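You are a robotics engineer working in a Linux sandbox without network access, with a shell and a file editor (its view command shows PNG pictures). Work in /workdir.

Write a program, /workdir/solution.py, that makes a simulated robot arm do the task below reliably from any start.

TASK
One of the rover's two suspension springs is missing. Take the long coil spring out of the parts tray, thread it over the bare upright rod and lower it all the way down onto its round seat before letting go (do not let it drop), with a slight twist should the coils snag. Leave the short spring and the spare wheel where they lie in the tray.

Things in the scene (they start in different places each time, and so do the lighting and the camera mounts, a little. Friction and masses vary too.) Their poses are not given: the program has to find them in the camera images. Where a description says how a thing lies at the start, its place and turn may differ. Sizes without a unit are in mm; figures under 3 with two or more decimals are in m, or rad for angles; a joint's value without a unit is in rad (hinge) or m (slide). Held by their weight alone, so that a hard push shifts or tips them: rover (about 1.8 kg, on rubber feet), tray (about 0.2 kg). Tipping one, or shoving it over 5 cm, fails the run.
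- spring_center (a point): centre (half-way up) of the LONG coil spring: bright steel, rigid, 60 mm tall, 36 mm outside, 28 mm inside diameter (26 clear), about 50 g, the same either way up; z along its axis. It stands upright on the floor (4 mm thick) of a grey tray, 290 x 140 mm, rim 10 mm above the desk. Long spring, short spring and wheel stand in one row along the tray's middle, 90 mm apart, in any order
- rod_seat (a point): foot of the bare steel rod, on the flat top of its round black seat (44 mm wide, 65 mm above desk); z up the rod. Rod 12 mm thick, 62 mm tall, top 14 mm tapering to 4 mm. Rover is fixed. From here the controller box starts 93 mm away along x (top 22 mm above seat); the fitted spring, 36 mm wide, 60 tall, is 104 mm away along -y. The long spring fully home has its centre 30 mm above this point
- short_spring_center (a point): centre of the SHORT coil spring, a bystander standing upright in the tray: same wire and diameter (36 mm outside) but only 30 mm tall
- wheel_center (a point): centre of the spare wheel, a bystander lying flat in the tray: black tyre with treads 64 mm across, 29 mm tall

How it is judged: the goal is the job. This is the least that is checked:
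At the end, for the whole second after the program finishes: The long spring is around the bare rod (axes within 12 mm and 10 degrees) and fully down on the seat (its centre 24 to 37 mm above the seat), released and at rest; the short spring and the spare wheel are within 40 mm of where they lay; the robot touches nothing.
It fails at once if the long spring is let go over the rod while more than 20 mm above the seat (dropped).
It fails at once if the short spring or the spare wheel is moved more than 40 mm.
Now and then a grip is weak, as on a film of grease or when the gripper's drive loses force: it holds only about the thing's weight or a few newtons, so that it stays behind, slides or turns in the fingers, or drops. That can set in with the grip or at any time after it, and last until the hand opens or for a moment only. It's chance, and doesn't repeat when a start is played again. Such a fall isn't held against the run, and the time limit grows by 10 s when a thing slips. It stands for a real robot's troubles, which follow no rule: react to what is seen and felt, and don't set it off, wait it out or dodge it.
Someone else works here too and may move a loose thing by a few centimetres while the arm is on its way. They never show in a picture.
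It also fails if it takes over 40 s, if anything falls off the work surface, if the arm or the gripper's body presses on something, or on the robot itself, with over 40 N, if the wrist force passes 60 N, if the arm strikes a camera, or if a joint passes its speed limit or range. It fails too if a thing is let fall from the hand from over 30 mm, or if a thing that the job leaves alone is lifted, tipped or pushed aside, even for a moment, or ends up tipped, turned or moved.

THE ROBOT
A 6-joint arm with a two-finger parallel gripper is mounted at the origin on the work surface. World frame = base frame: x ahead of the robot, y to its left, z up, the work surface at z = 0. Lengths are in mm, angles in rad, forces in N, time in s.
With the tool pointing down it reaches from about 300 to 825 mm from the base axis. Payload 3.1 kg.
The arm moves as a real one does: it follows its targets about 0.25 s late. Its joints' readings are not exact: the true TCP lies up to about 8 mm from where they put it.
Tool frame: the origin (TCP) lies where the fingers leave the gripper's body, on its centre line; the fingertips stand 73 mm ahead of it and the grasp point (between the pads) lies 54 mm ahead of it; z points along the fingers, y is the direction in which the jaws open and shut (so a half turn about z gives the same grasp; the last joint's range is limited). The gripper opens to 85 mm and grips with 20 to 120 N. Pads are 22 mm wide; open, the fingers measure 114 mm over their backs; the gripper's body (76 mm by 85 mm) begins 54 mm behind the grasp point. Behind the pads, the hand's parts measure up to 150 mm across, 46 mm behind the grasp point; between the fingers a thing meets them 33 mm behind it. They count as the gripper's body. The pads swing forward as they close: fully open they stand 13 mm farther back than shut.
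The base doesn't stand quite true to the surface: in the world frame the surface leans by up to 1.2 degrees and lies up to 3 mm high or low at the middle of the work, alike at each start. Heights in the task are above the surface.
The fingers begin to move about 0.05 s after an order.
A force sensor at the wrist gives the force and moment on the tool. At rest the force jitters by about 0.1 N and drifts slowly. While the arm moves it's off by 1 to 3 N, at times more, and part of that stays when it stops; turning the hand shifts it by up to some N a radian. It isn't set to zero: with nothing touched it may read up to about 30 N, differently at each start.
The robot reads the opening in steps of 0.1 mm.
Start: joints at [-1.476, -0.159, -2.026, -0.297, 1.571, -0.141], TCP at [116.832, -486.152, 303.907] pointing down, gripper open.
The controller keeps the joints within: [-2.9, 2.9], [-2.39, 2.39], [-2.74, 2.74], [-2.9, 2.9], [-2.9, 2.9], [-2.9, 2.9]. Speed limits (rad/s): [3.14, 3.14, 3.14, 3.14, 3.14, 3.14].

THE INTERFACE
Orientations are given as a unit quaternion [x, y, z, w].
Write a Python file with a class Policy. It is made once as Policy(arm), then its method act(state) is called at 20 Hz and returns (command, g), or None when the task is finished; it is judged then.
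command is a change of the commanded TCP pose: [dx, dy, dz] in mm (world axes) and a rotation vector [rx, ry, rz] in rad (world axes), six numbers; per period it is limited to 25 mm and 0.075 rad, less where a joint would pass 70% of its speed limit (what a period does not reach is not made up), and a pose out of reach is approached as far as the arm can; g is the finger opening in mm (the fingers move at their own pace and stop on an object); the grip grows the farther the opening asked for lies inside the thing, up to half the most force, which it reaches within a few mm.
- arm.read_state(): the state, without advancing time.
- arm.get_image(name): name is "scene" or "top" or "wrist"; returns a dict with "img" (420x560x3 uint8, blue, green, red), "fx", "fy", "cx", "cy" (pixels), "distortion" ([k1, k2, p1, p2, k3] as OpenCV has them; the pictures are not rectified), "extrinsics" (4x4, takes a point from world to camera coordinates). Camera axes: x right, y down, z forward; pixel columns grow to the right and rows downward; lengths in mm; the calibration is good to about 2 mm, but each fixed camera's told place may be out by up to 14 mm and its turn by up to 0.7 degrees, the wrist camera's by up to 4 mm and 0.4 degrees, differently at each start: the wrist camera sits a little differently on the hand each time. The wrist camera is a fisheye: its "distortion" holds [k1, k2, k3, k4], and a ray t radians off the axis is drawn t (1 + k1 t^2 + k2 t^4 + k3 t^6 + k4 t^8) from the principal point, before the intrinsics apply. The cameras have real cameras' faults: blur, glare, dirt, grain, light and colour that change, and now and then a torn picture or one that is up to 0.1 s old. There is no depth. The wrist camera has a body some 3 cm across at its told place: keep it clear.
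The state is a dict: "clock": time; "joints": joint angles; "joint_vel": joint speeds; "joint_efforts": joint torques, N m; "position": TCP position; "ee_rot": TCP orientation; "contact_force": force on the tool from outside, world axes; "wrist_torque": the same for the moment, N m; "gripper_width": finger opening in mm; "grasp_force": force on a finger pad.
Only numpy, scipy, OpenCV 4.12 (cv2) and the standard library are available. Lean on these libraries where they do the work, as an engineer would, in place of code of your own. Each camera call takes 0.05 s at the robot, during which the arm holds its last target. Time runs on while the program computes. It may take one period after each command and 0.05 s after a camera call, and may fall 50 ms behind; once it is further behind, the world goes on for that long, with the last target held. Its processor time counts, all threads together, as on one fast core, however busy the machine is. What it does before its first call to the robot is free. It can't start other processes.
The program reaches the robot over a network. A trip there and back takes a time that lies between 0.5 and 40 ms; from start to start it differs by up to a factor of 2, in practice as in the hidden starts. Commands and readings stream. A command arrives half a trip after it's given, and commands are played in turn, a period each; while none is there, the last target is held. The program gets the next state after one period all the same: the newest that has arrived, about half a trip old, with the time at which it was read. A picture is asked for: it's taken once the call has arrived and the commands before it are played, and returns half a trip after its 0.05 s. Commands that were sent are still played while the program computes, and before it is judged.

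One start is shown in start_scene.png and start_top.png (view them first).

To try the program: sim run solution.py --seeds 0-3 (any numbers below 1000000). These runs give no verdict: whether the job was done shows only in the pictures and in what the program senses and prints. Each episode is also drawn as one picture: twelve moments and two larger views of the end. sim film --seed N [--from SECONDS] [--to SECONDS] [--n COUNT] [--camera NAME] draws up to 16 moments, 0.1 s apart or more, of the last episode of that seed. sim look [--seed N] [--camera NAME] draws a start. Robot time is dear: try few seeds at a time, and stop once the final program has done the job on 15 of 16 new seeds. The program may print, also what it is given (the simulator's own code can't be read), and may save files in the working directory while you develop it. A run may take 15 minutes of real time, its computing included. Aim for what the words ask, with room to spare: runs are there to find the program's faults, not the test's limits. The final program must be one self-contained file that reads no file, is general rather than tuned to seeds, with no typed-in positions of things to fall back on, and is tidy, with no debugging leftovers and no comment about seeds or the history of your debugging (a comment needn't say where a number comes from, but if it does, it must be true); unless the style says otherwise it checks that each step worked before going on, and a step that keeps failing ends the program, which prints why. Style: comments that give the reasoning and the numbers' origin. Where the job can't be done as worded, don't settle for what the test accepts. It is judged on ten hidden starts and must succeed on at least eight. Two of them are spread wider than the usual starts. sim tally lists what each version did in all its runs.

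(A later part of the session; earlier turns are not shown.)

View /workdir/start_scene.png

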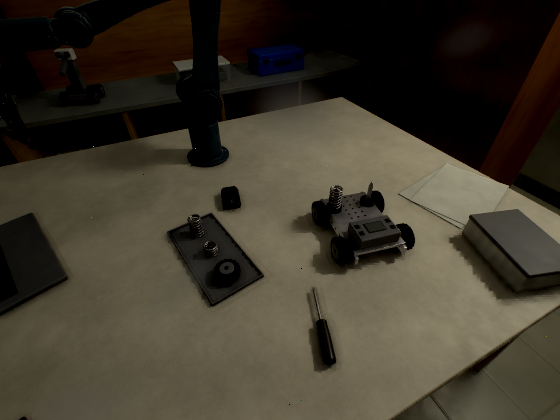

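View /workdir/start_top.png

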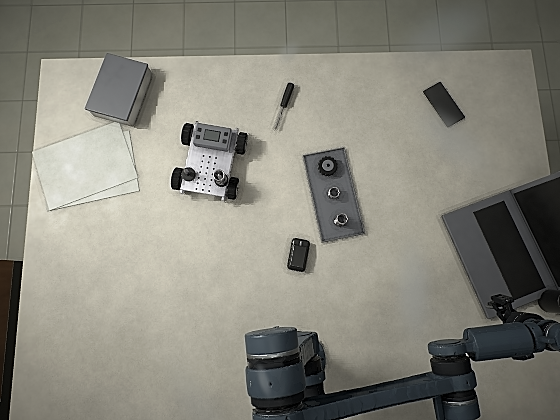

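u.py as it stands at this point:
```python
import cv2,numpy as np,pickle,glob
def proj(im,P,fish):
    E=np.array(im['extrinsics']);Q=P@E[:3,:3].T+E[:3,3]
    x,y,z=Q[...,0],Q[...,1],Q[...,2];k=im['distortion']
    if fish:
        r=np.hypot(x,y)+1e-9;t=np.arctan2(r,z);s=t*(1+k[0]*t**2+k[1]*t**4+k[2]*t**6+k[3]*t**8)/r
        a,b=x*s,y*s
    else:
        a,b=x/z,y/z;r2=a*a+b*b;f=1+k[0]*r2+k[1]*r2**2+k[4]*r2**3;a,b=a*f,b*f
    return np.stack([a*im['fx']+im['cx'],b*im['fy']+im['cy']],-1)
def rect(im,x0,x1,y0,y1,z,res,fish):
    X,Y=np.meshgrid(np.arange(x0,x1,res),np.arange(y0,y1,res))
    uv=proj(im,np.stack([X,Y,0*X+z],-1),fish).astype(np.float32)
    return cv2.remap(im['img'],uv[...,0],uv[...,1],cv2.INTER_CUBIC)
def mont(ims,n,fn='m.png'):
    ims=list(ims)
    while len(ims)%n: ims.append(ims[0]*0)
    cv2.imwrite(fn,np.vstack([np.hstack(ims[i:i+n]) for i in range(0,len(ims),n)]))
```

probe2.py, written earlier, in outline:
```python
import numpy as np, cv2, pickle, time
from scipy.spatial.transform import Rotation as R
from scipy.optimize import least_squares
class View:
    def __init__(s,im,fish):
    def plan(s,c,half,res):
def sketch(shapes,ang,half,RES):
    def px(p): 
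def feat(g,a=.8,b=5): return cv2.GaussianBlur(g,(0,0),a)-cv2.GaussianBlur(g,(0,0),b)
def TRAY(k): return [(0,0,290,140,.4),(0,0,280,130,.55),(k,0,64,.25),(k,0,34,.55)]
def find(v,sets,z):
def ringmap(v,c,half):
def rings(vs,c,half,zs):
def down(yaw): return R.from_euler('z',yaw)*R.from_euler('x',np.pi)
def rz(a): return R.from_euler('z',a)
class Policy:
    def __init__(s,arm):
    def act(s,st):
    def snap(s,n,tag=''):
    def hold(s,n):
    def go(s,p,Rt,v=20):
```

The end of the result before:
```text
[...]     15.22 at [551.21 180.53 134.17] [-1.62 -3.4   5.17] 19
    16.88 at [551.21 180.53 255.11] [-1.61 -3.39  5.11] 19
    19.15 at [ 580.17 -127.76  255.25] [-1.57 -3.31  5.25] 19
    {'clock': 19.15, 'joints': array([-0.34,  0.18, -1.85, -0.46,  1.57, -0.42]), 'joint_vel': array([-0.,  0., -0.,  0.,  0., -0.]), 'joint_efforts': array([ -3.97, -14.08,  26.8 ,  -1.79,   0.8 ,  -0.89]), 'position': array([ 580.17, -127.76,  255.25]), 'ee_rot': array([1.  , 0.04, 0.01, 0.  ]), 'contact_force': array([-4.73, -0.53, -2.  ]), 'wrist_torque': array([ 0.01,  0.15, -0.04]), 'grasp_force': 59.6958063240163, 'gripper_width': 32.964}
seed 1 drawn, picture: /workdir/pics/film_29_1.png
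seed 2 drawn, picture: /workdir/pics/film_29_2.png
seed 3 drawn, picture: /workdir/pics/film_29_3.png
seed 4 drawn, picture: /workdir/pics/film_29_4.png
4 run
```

```bash
cd /workdir; python3 -c "
from u import *
D=[pickle.load(open(f,'rb'))[0] for f in sorted(glob.glob('data/p2_*'))]
mont([r[2]['img'] for t in ('rover1','tray1','near','pre') for d in D for r in d if r[1]==t and r[0]=='wrist'],4)
mont([cv2.resize(r[2]['img'][190:,200:480],None,fx=1.8,fy=1.8,interpolation=cv2.INTER_CUBIC) for t in ('held0','held1','held2','held3') for d in D for r in d if r[1]==t and r[0]=='wrist'],4,'m2.png')
"
```

View /workdir/m.png

View /workdir/m2.png

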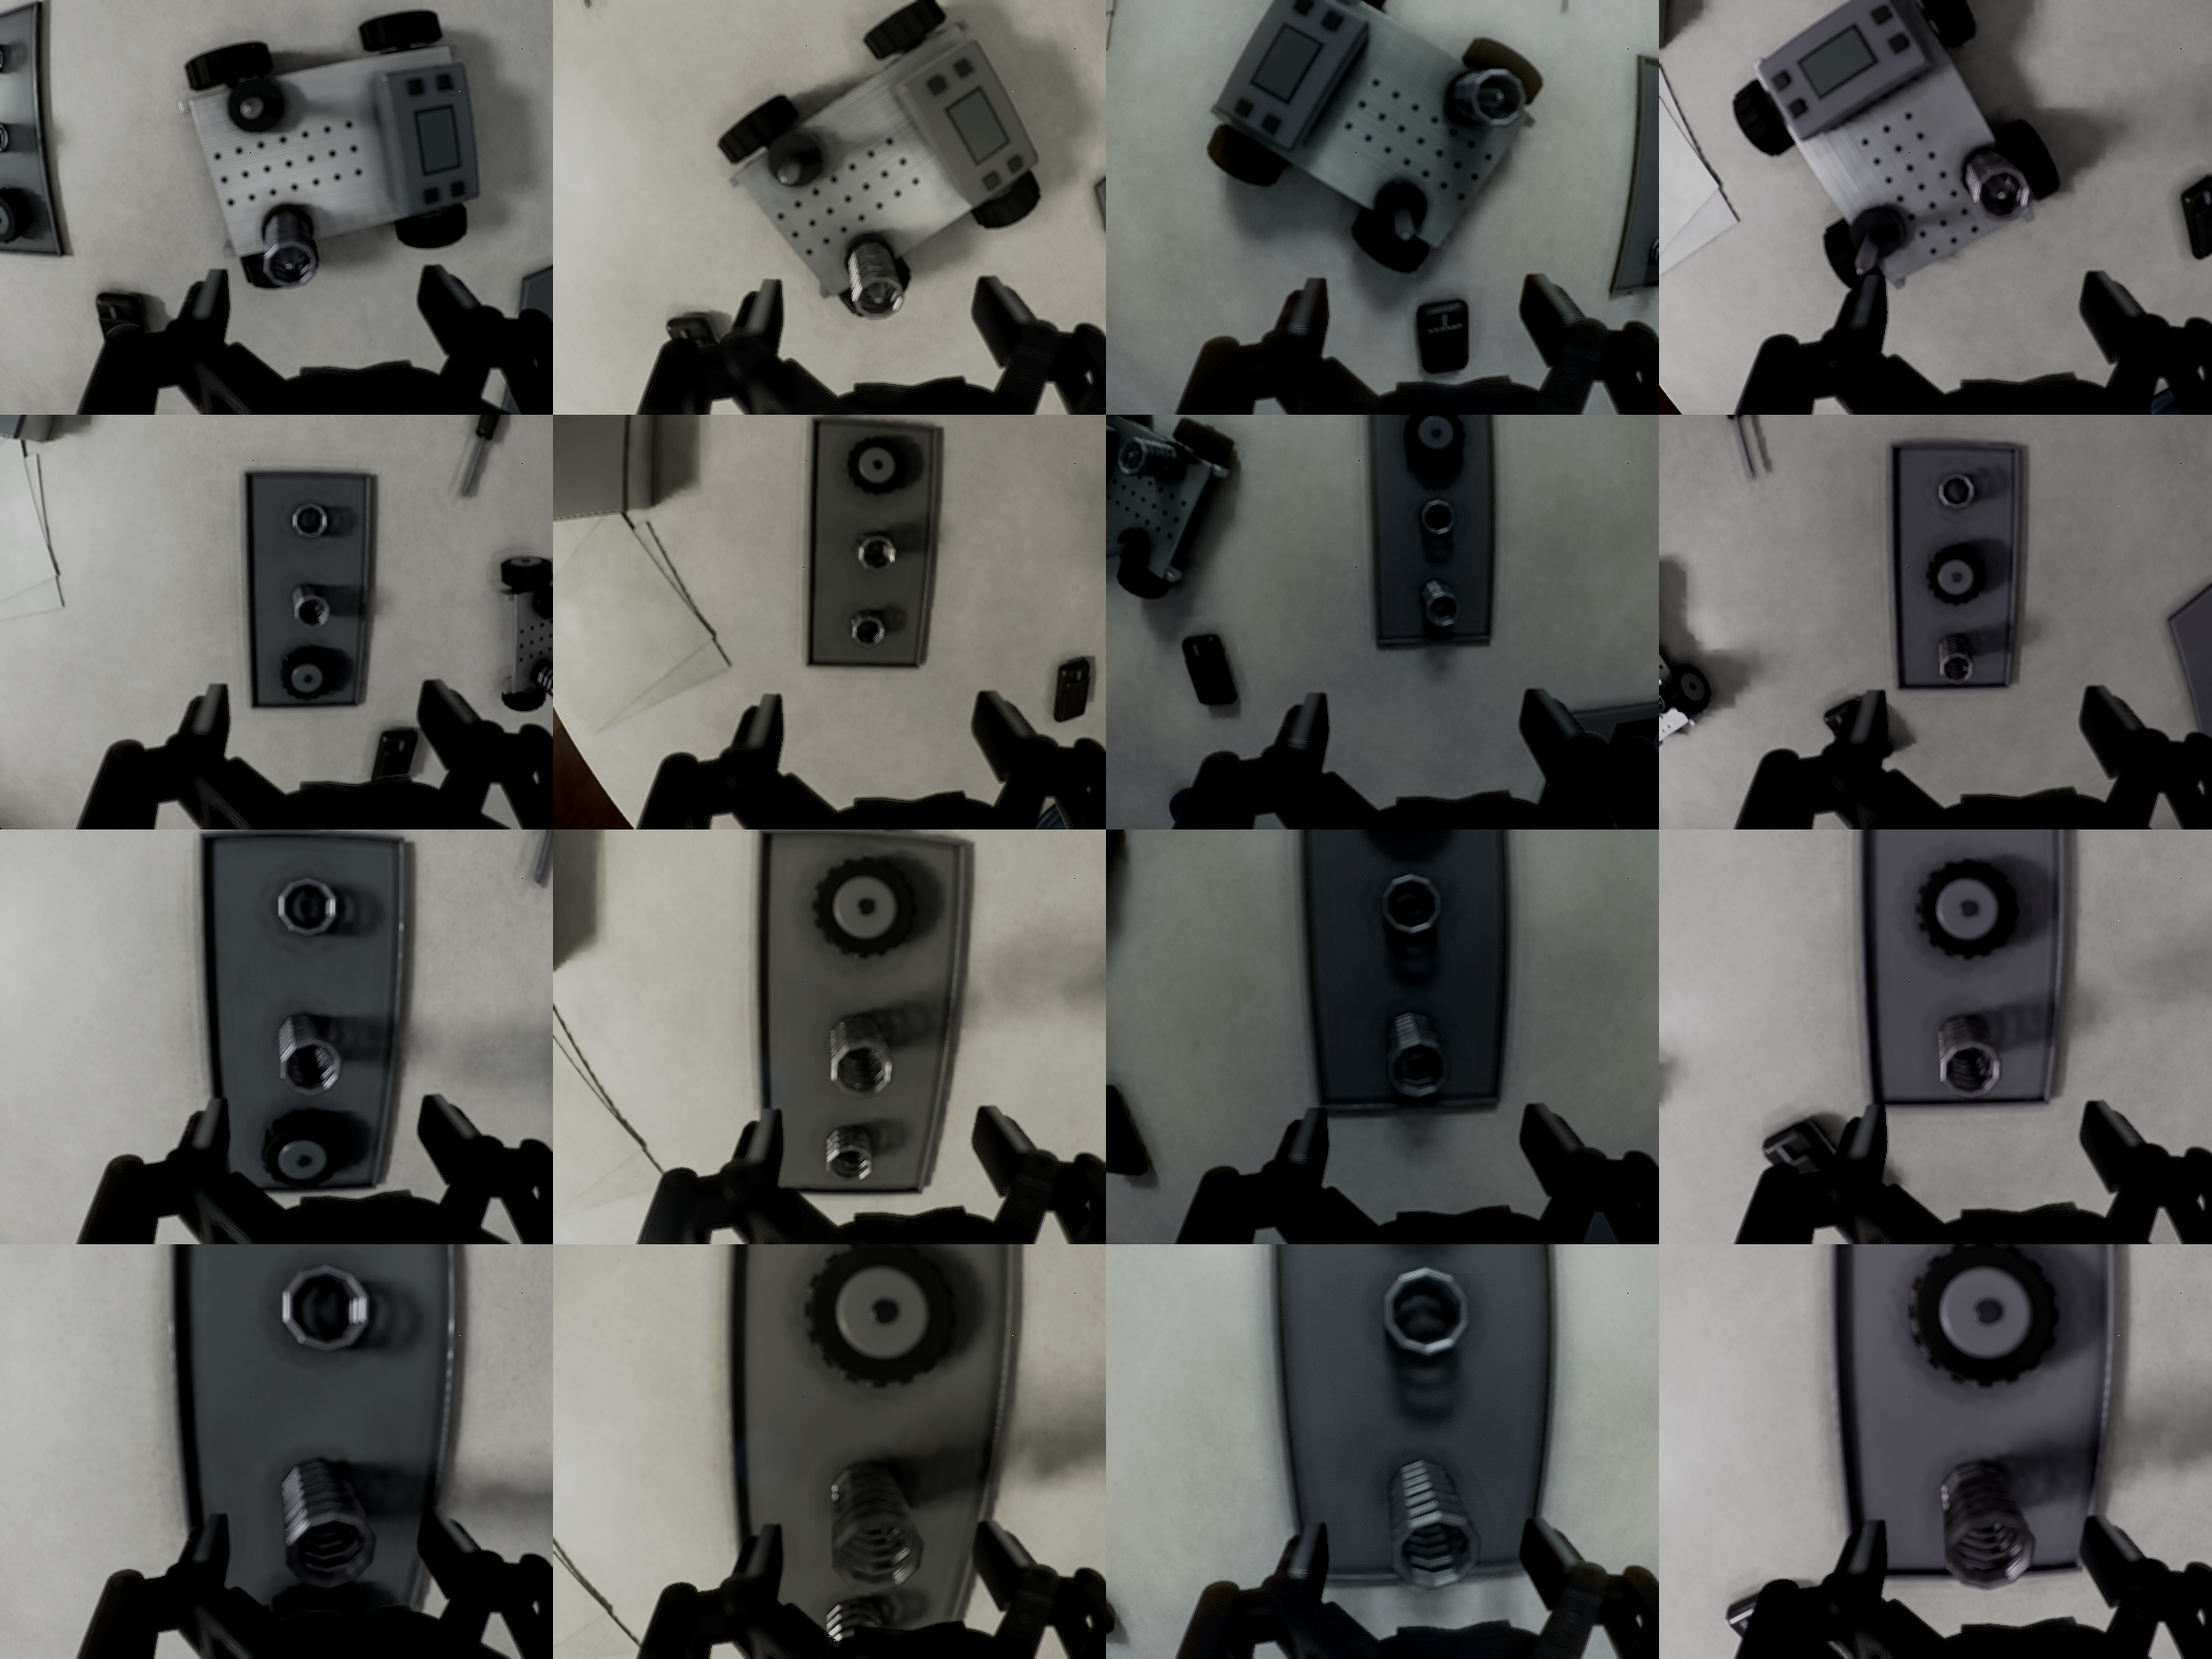

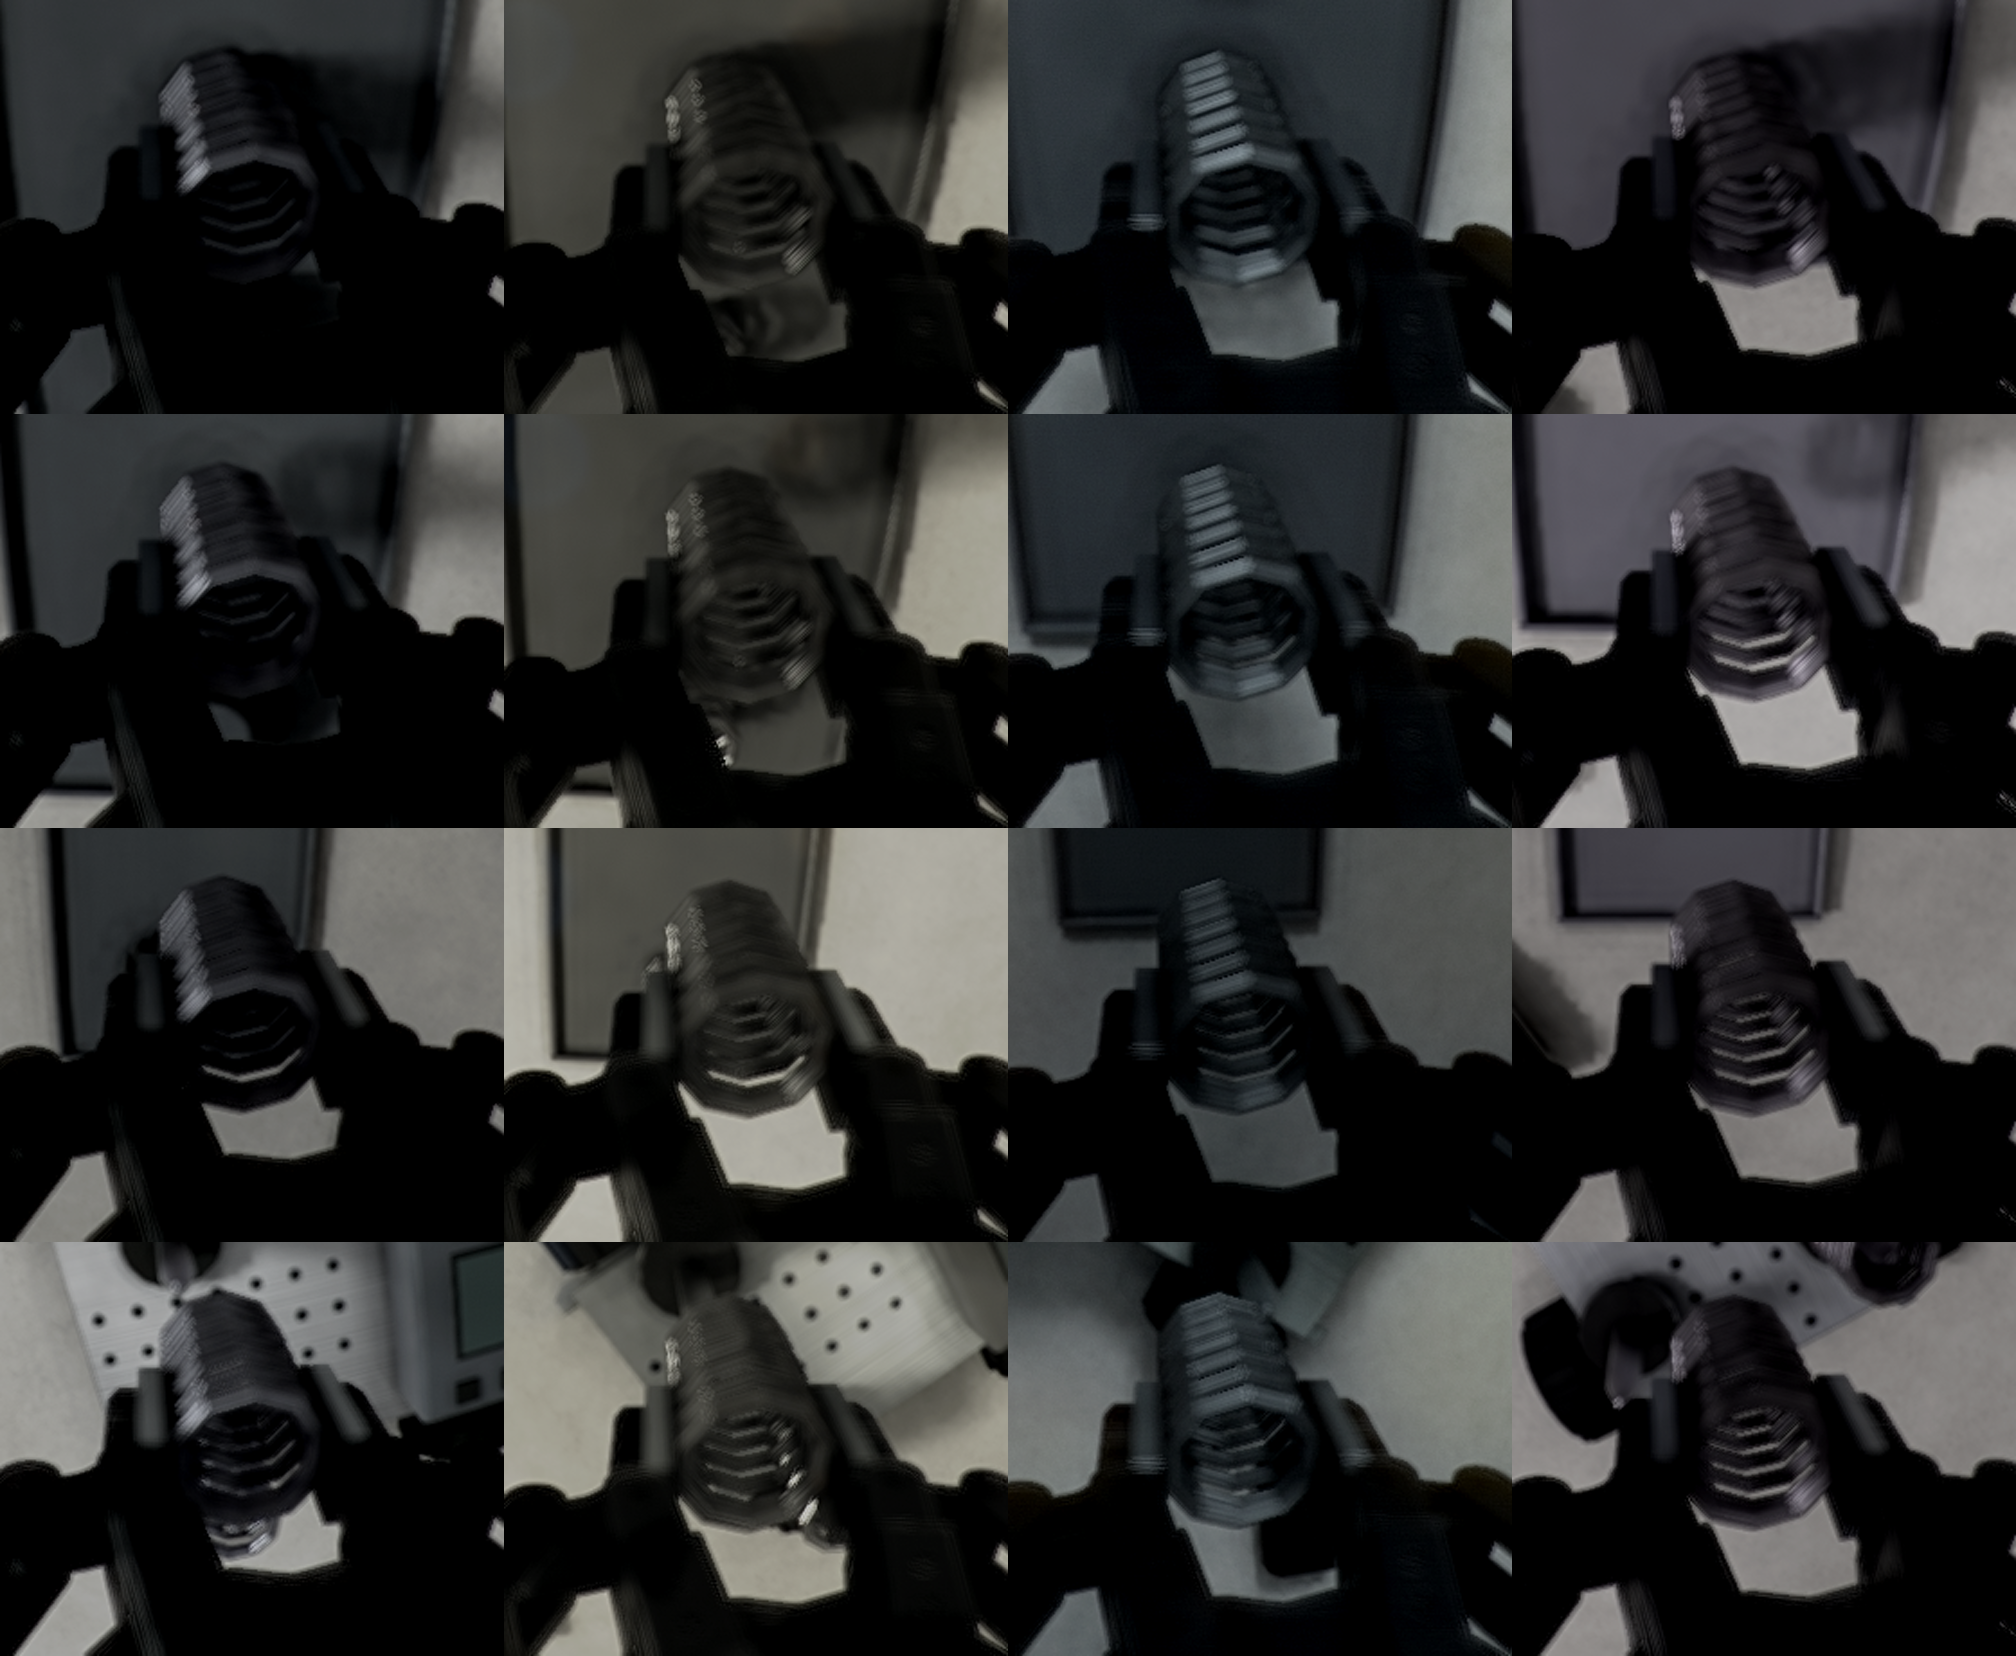

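```bash
cd /workdir; cat > grid.py <<'E'
from u import *
from probe2 import *
from scipy.spatial import cKDTree
HOLES=np.array([(18*i,20*j,0) for i in range(-3,4) for j in(-1,0,1)],float)
def dots(v,c,half):
    g,A=v.plan(c,(half,half),.5);L=np.log(g+15)
    b=cv2.GaussianBlur(L,(0,0),1.5)
    d=cv2.morphologyEx(b,cv2.MORPH_BLACKHAT,cv2.getStructuringElement(cv2.MORPH_ELLIPSE,(15,15)))
    d=cv2.GaussianBlur(d,(0,0),1.5)
    rr=np.hypot(*np.mgrid[-9:10,-9:10]);T=-np.exp(-rr**2/(2*3.**2)).astype(np.float32)
    M=cv2.matchTemplate(L,T,cv2.TM_CCOEFF_NORMED)
    y,x=np.nonzero((M==cv2.dilate(M,np.ones((9,9))))&(M>.7)&(d[9:-9,9:-9]>.08))
    return np.c_[x+9,y+9,0*x+1]@A.T,M[y,x],g
def fit(v,c,yaw):
    P,q,g=dots(v,c,110);tree=cKDTree(P[:,:2]);best=(0,)
    for a in yaw+np.radians(np.arange(-20,21,2)):
        H=rz(a).apply(HOLES)[:,:2]
        C=(P[:,None,:2]-H[None,[1,4,7,10,13,16,19]]).reshape(-1,2)
        d,_=tree.query(C[:,None]+H,distance_upper_bound=4);s=np.clip(1-(d/4)**2,0,1).sum(1);k=s.argmax()
        if s[k]>best[0]: best=(s[k],C[k],a)
    x=np.r_[best[1],c[2],best[2]]
    def model(x):
        W=x[:3]+rz(x[3]).apply(HOLES);return (v.eye+(W-v.eye)*((c[2]-v.eye[2])/(x[2]-v.eye[2])))[:,:2]
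    for tol in(4,2):
        d,i=tree.query(model(x));ok=d<tol
        r=least_squares(lambda x:(model(x)[ok]-P[i[ok],:2]).ravel(),x,loss='soft_l1',f_scale=.5);x=r.x
    return x,ok.sum(),len(P),r.fun.std()
if __name__=='__main__':
    D=[pickle.load(open(f,'rb'))[0] for f in sorted(glob.glob('data/p2_*'))];out=[]
    for d in D:
        ro=find(View(d[0][2],0),[ROVER],50);c=ro[1]+rz(ro[2]).apply([-46,0,7])
        for r in d:
            if r[1] in('rover1','rover2','held3') and r[0]=='wrist':
                v=View(r[2],1);t=time.time();x,n,m,e=fit(v,c,ro[2]);print(r[1],x,n,m,e,time.time()-t)
                if r[1]=='rover1':
                  for z in(8,70):
                    X,Y=np.meshgrid(np.arange(-55,35,.2),np.arange(-85,85,.2));W=x[:3]+rz(x[3]).apply(np.c_[X.ravel(),Y.ravel(),0*X.ravel()+z])
                    uv=proj(r[2],W.reshape(*X.shape,3),1).astype(np.float32);I=cv2.remap(r[2]['img'],uv[...,0],uv[...,1],cv2.INTER_CUBIC);I=(255*(I/255.)**.55).astype(np.uint8)
                    for y in(-52,52):
                        for rad in((22,6) if z==8 else (2,18)): cv2.circle(I,(int((55-12)*5),int((85+y)*5)),rad*5,(0,0,255),1)
                    out.append(I)
    mont(out[::2]+out[1::2],4)
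E
python3 grid.py
```

View /workdir/m.png

```text
rover1 [ 548.11 -145.96   51.62    5.04] 21 22 0.14512751828234546 0.04016828536987305
rover2 [ 548.12 -146.33   52.05    5.04] 21 28 0.13833779065484253 0.03835272789001465
held3 [ 548.12 -146.38   51.85    5.04] 12 15 0.14769875915745007 0.026825428009033203
rover1 [ 495.06 -179.71   53.56    5.07] 21 22 0.16101488266384828 0.02503204345703125
rover2 [ 511.42 -188.71   53.81    5.06] 21 26 0.1671070882954532 0.02586054801940918
held3 [ 511.71 -188.65   54.62    5.07] 10 14 0.14294805727199297 0.02029561996459961
rover1 [519.41 140.92  53.65   1.36] 21 23 0.1764296305474067 0.024872779846191406
rover2 [519.47 140.71  53.34   1.36] 21 23 0.2050577768461325 0.03674578666687012
held3 [519.49 140.77  53.42   1.36] 21 24 0.20986221485885026 0.032553911209106445
rover1 [513.48 289.2   54.44   0.25] 21 24 0.195554225604072 0.024831771850585938
rover2 [513.37 289.03  53.91   0.26] 21 23 0.20520530257184463 0.038277626037597656
held3 [513.4  289.08  54.06   0.25] 17 19 0.21058522648562053 0.026704788208007812
```

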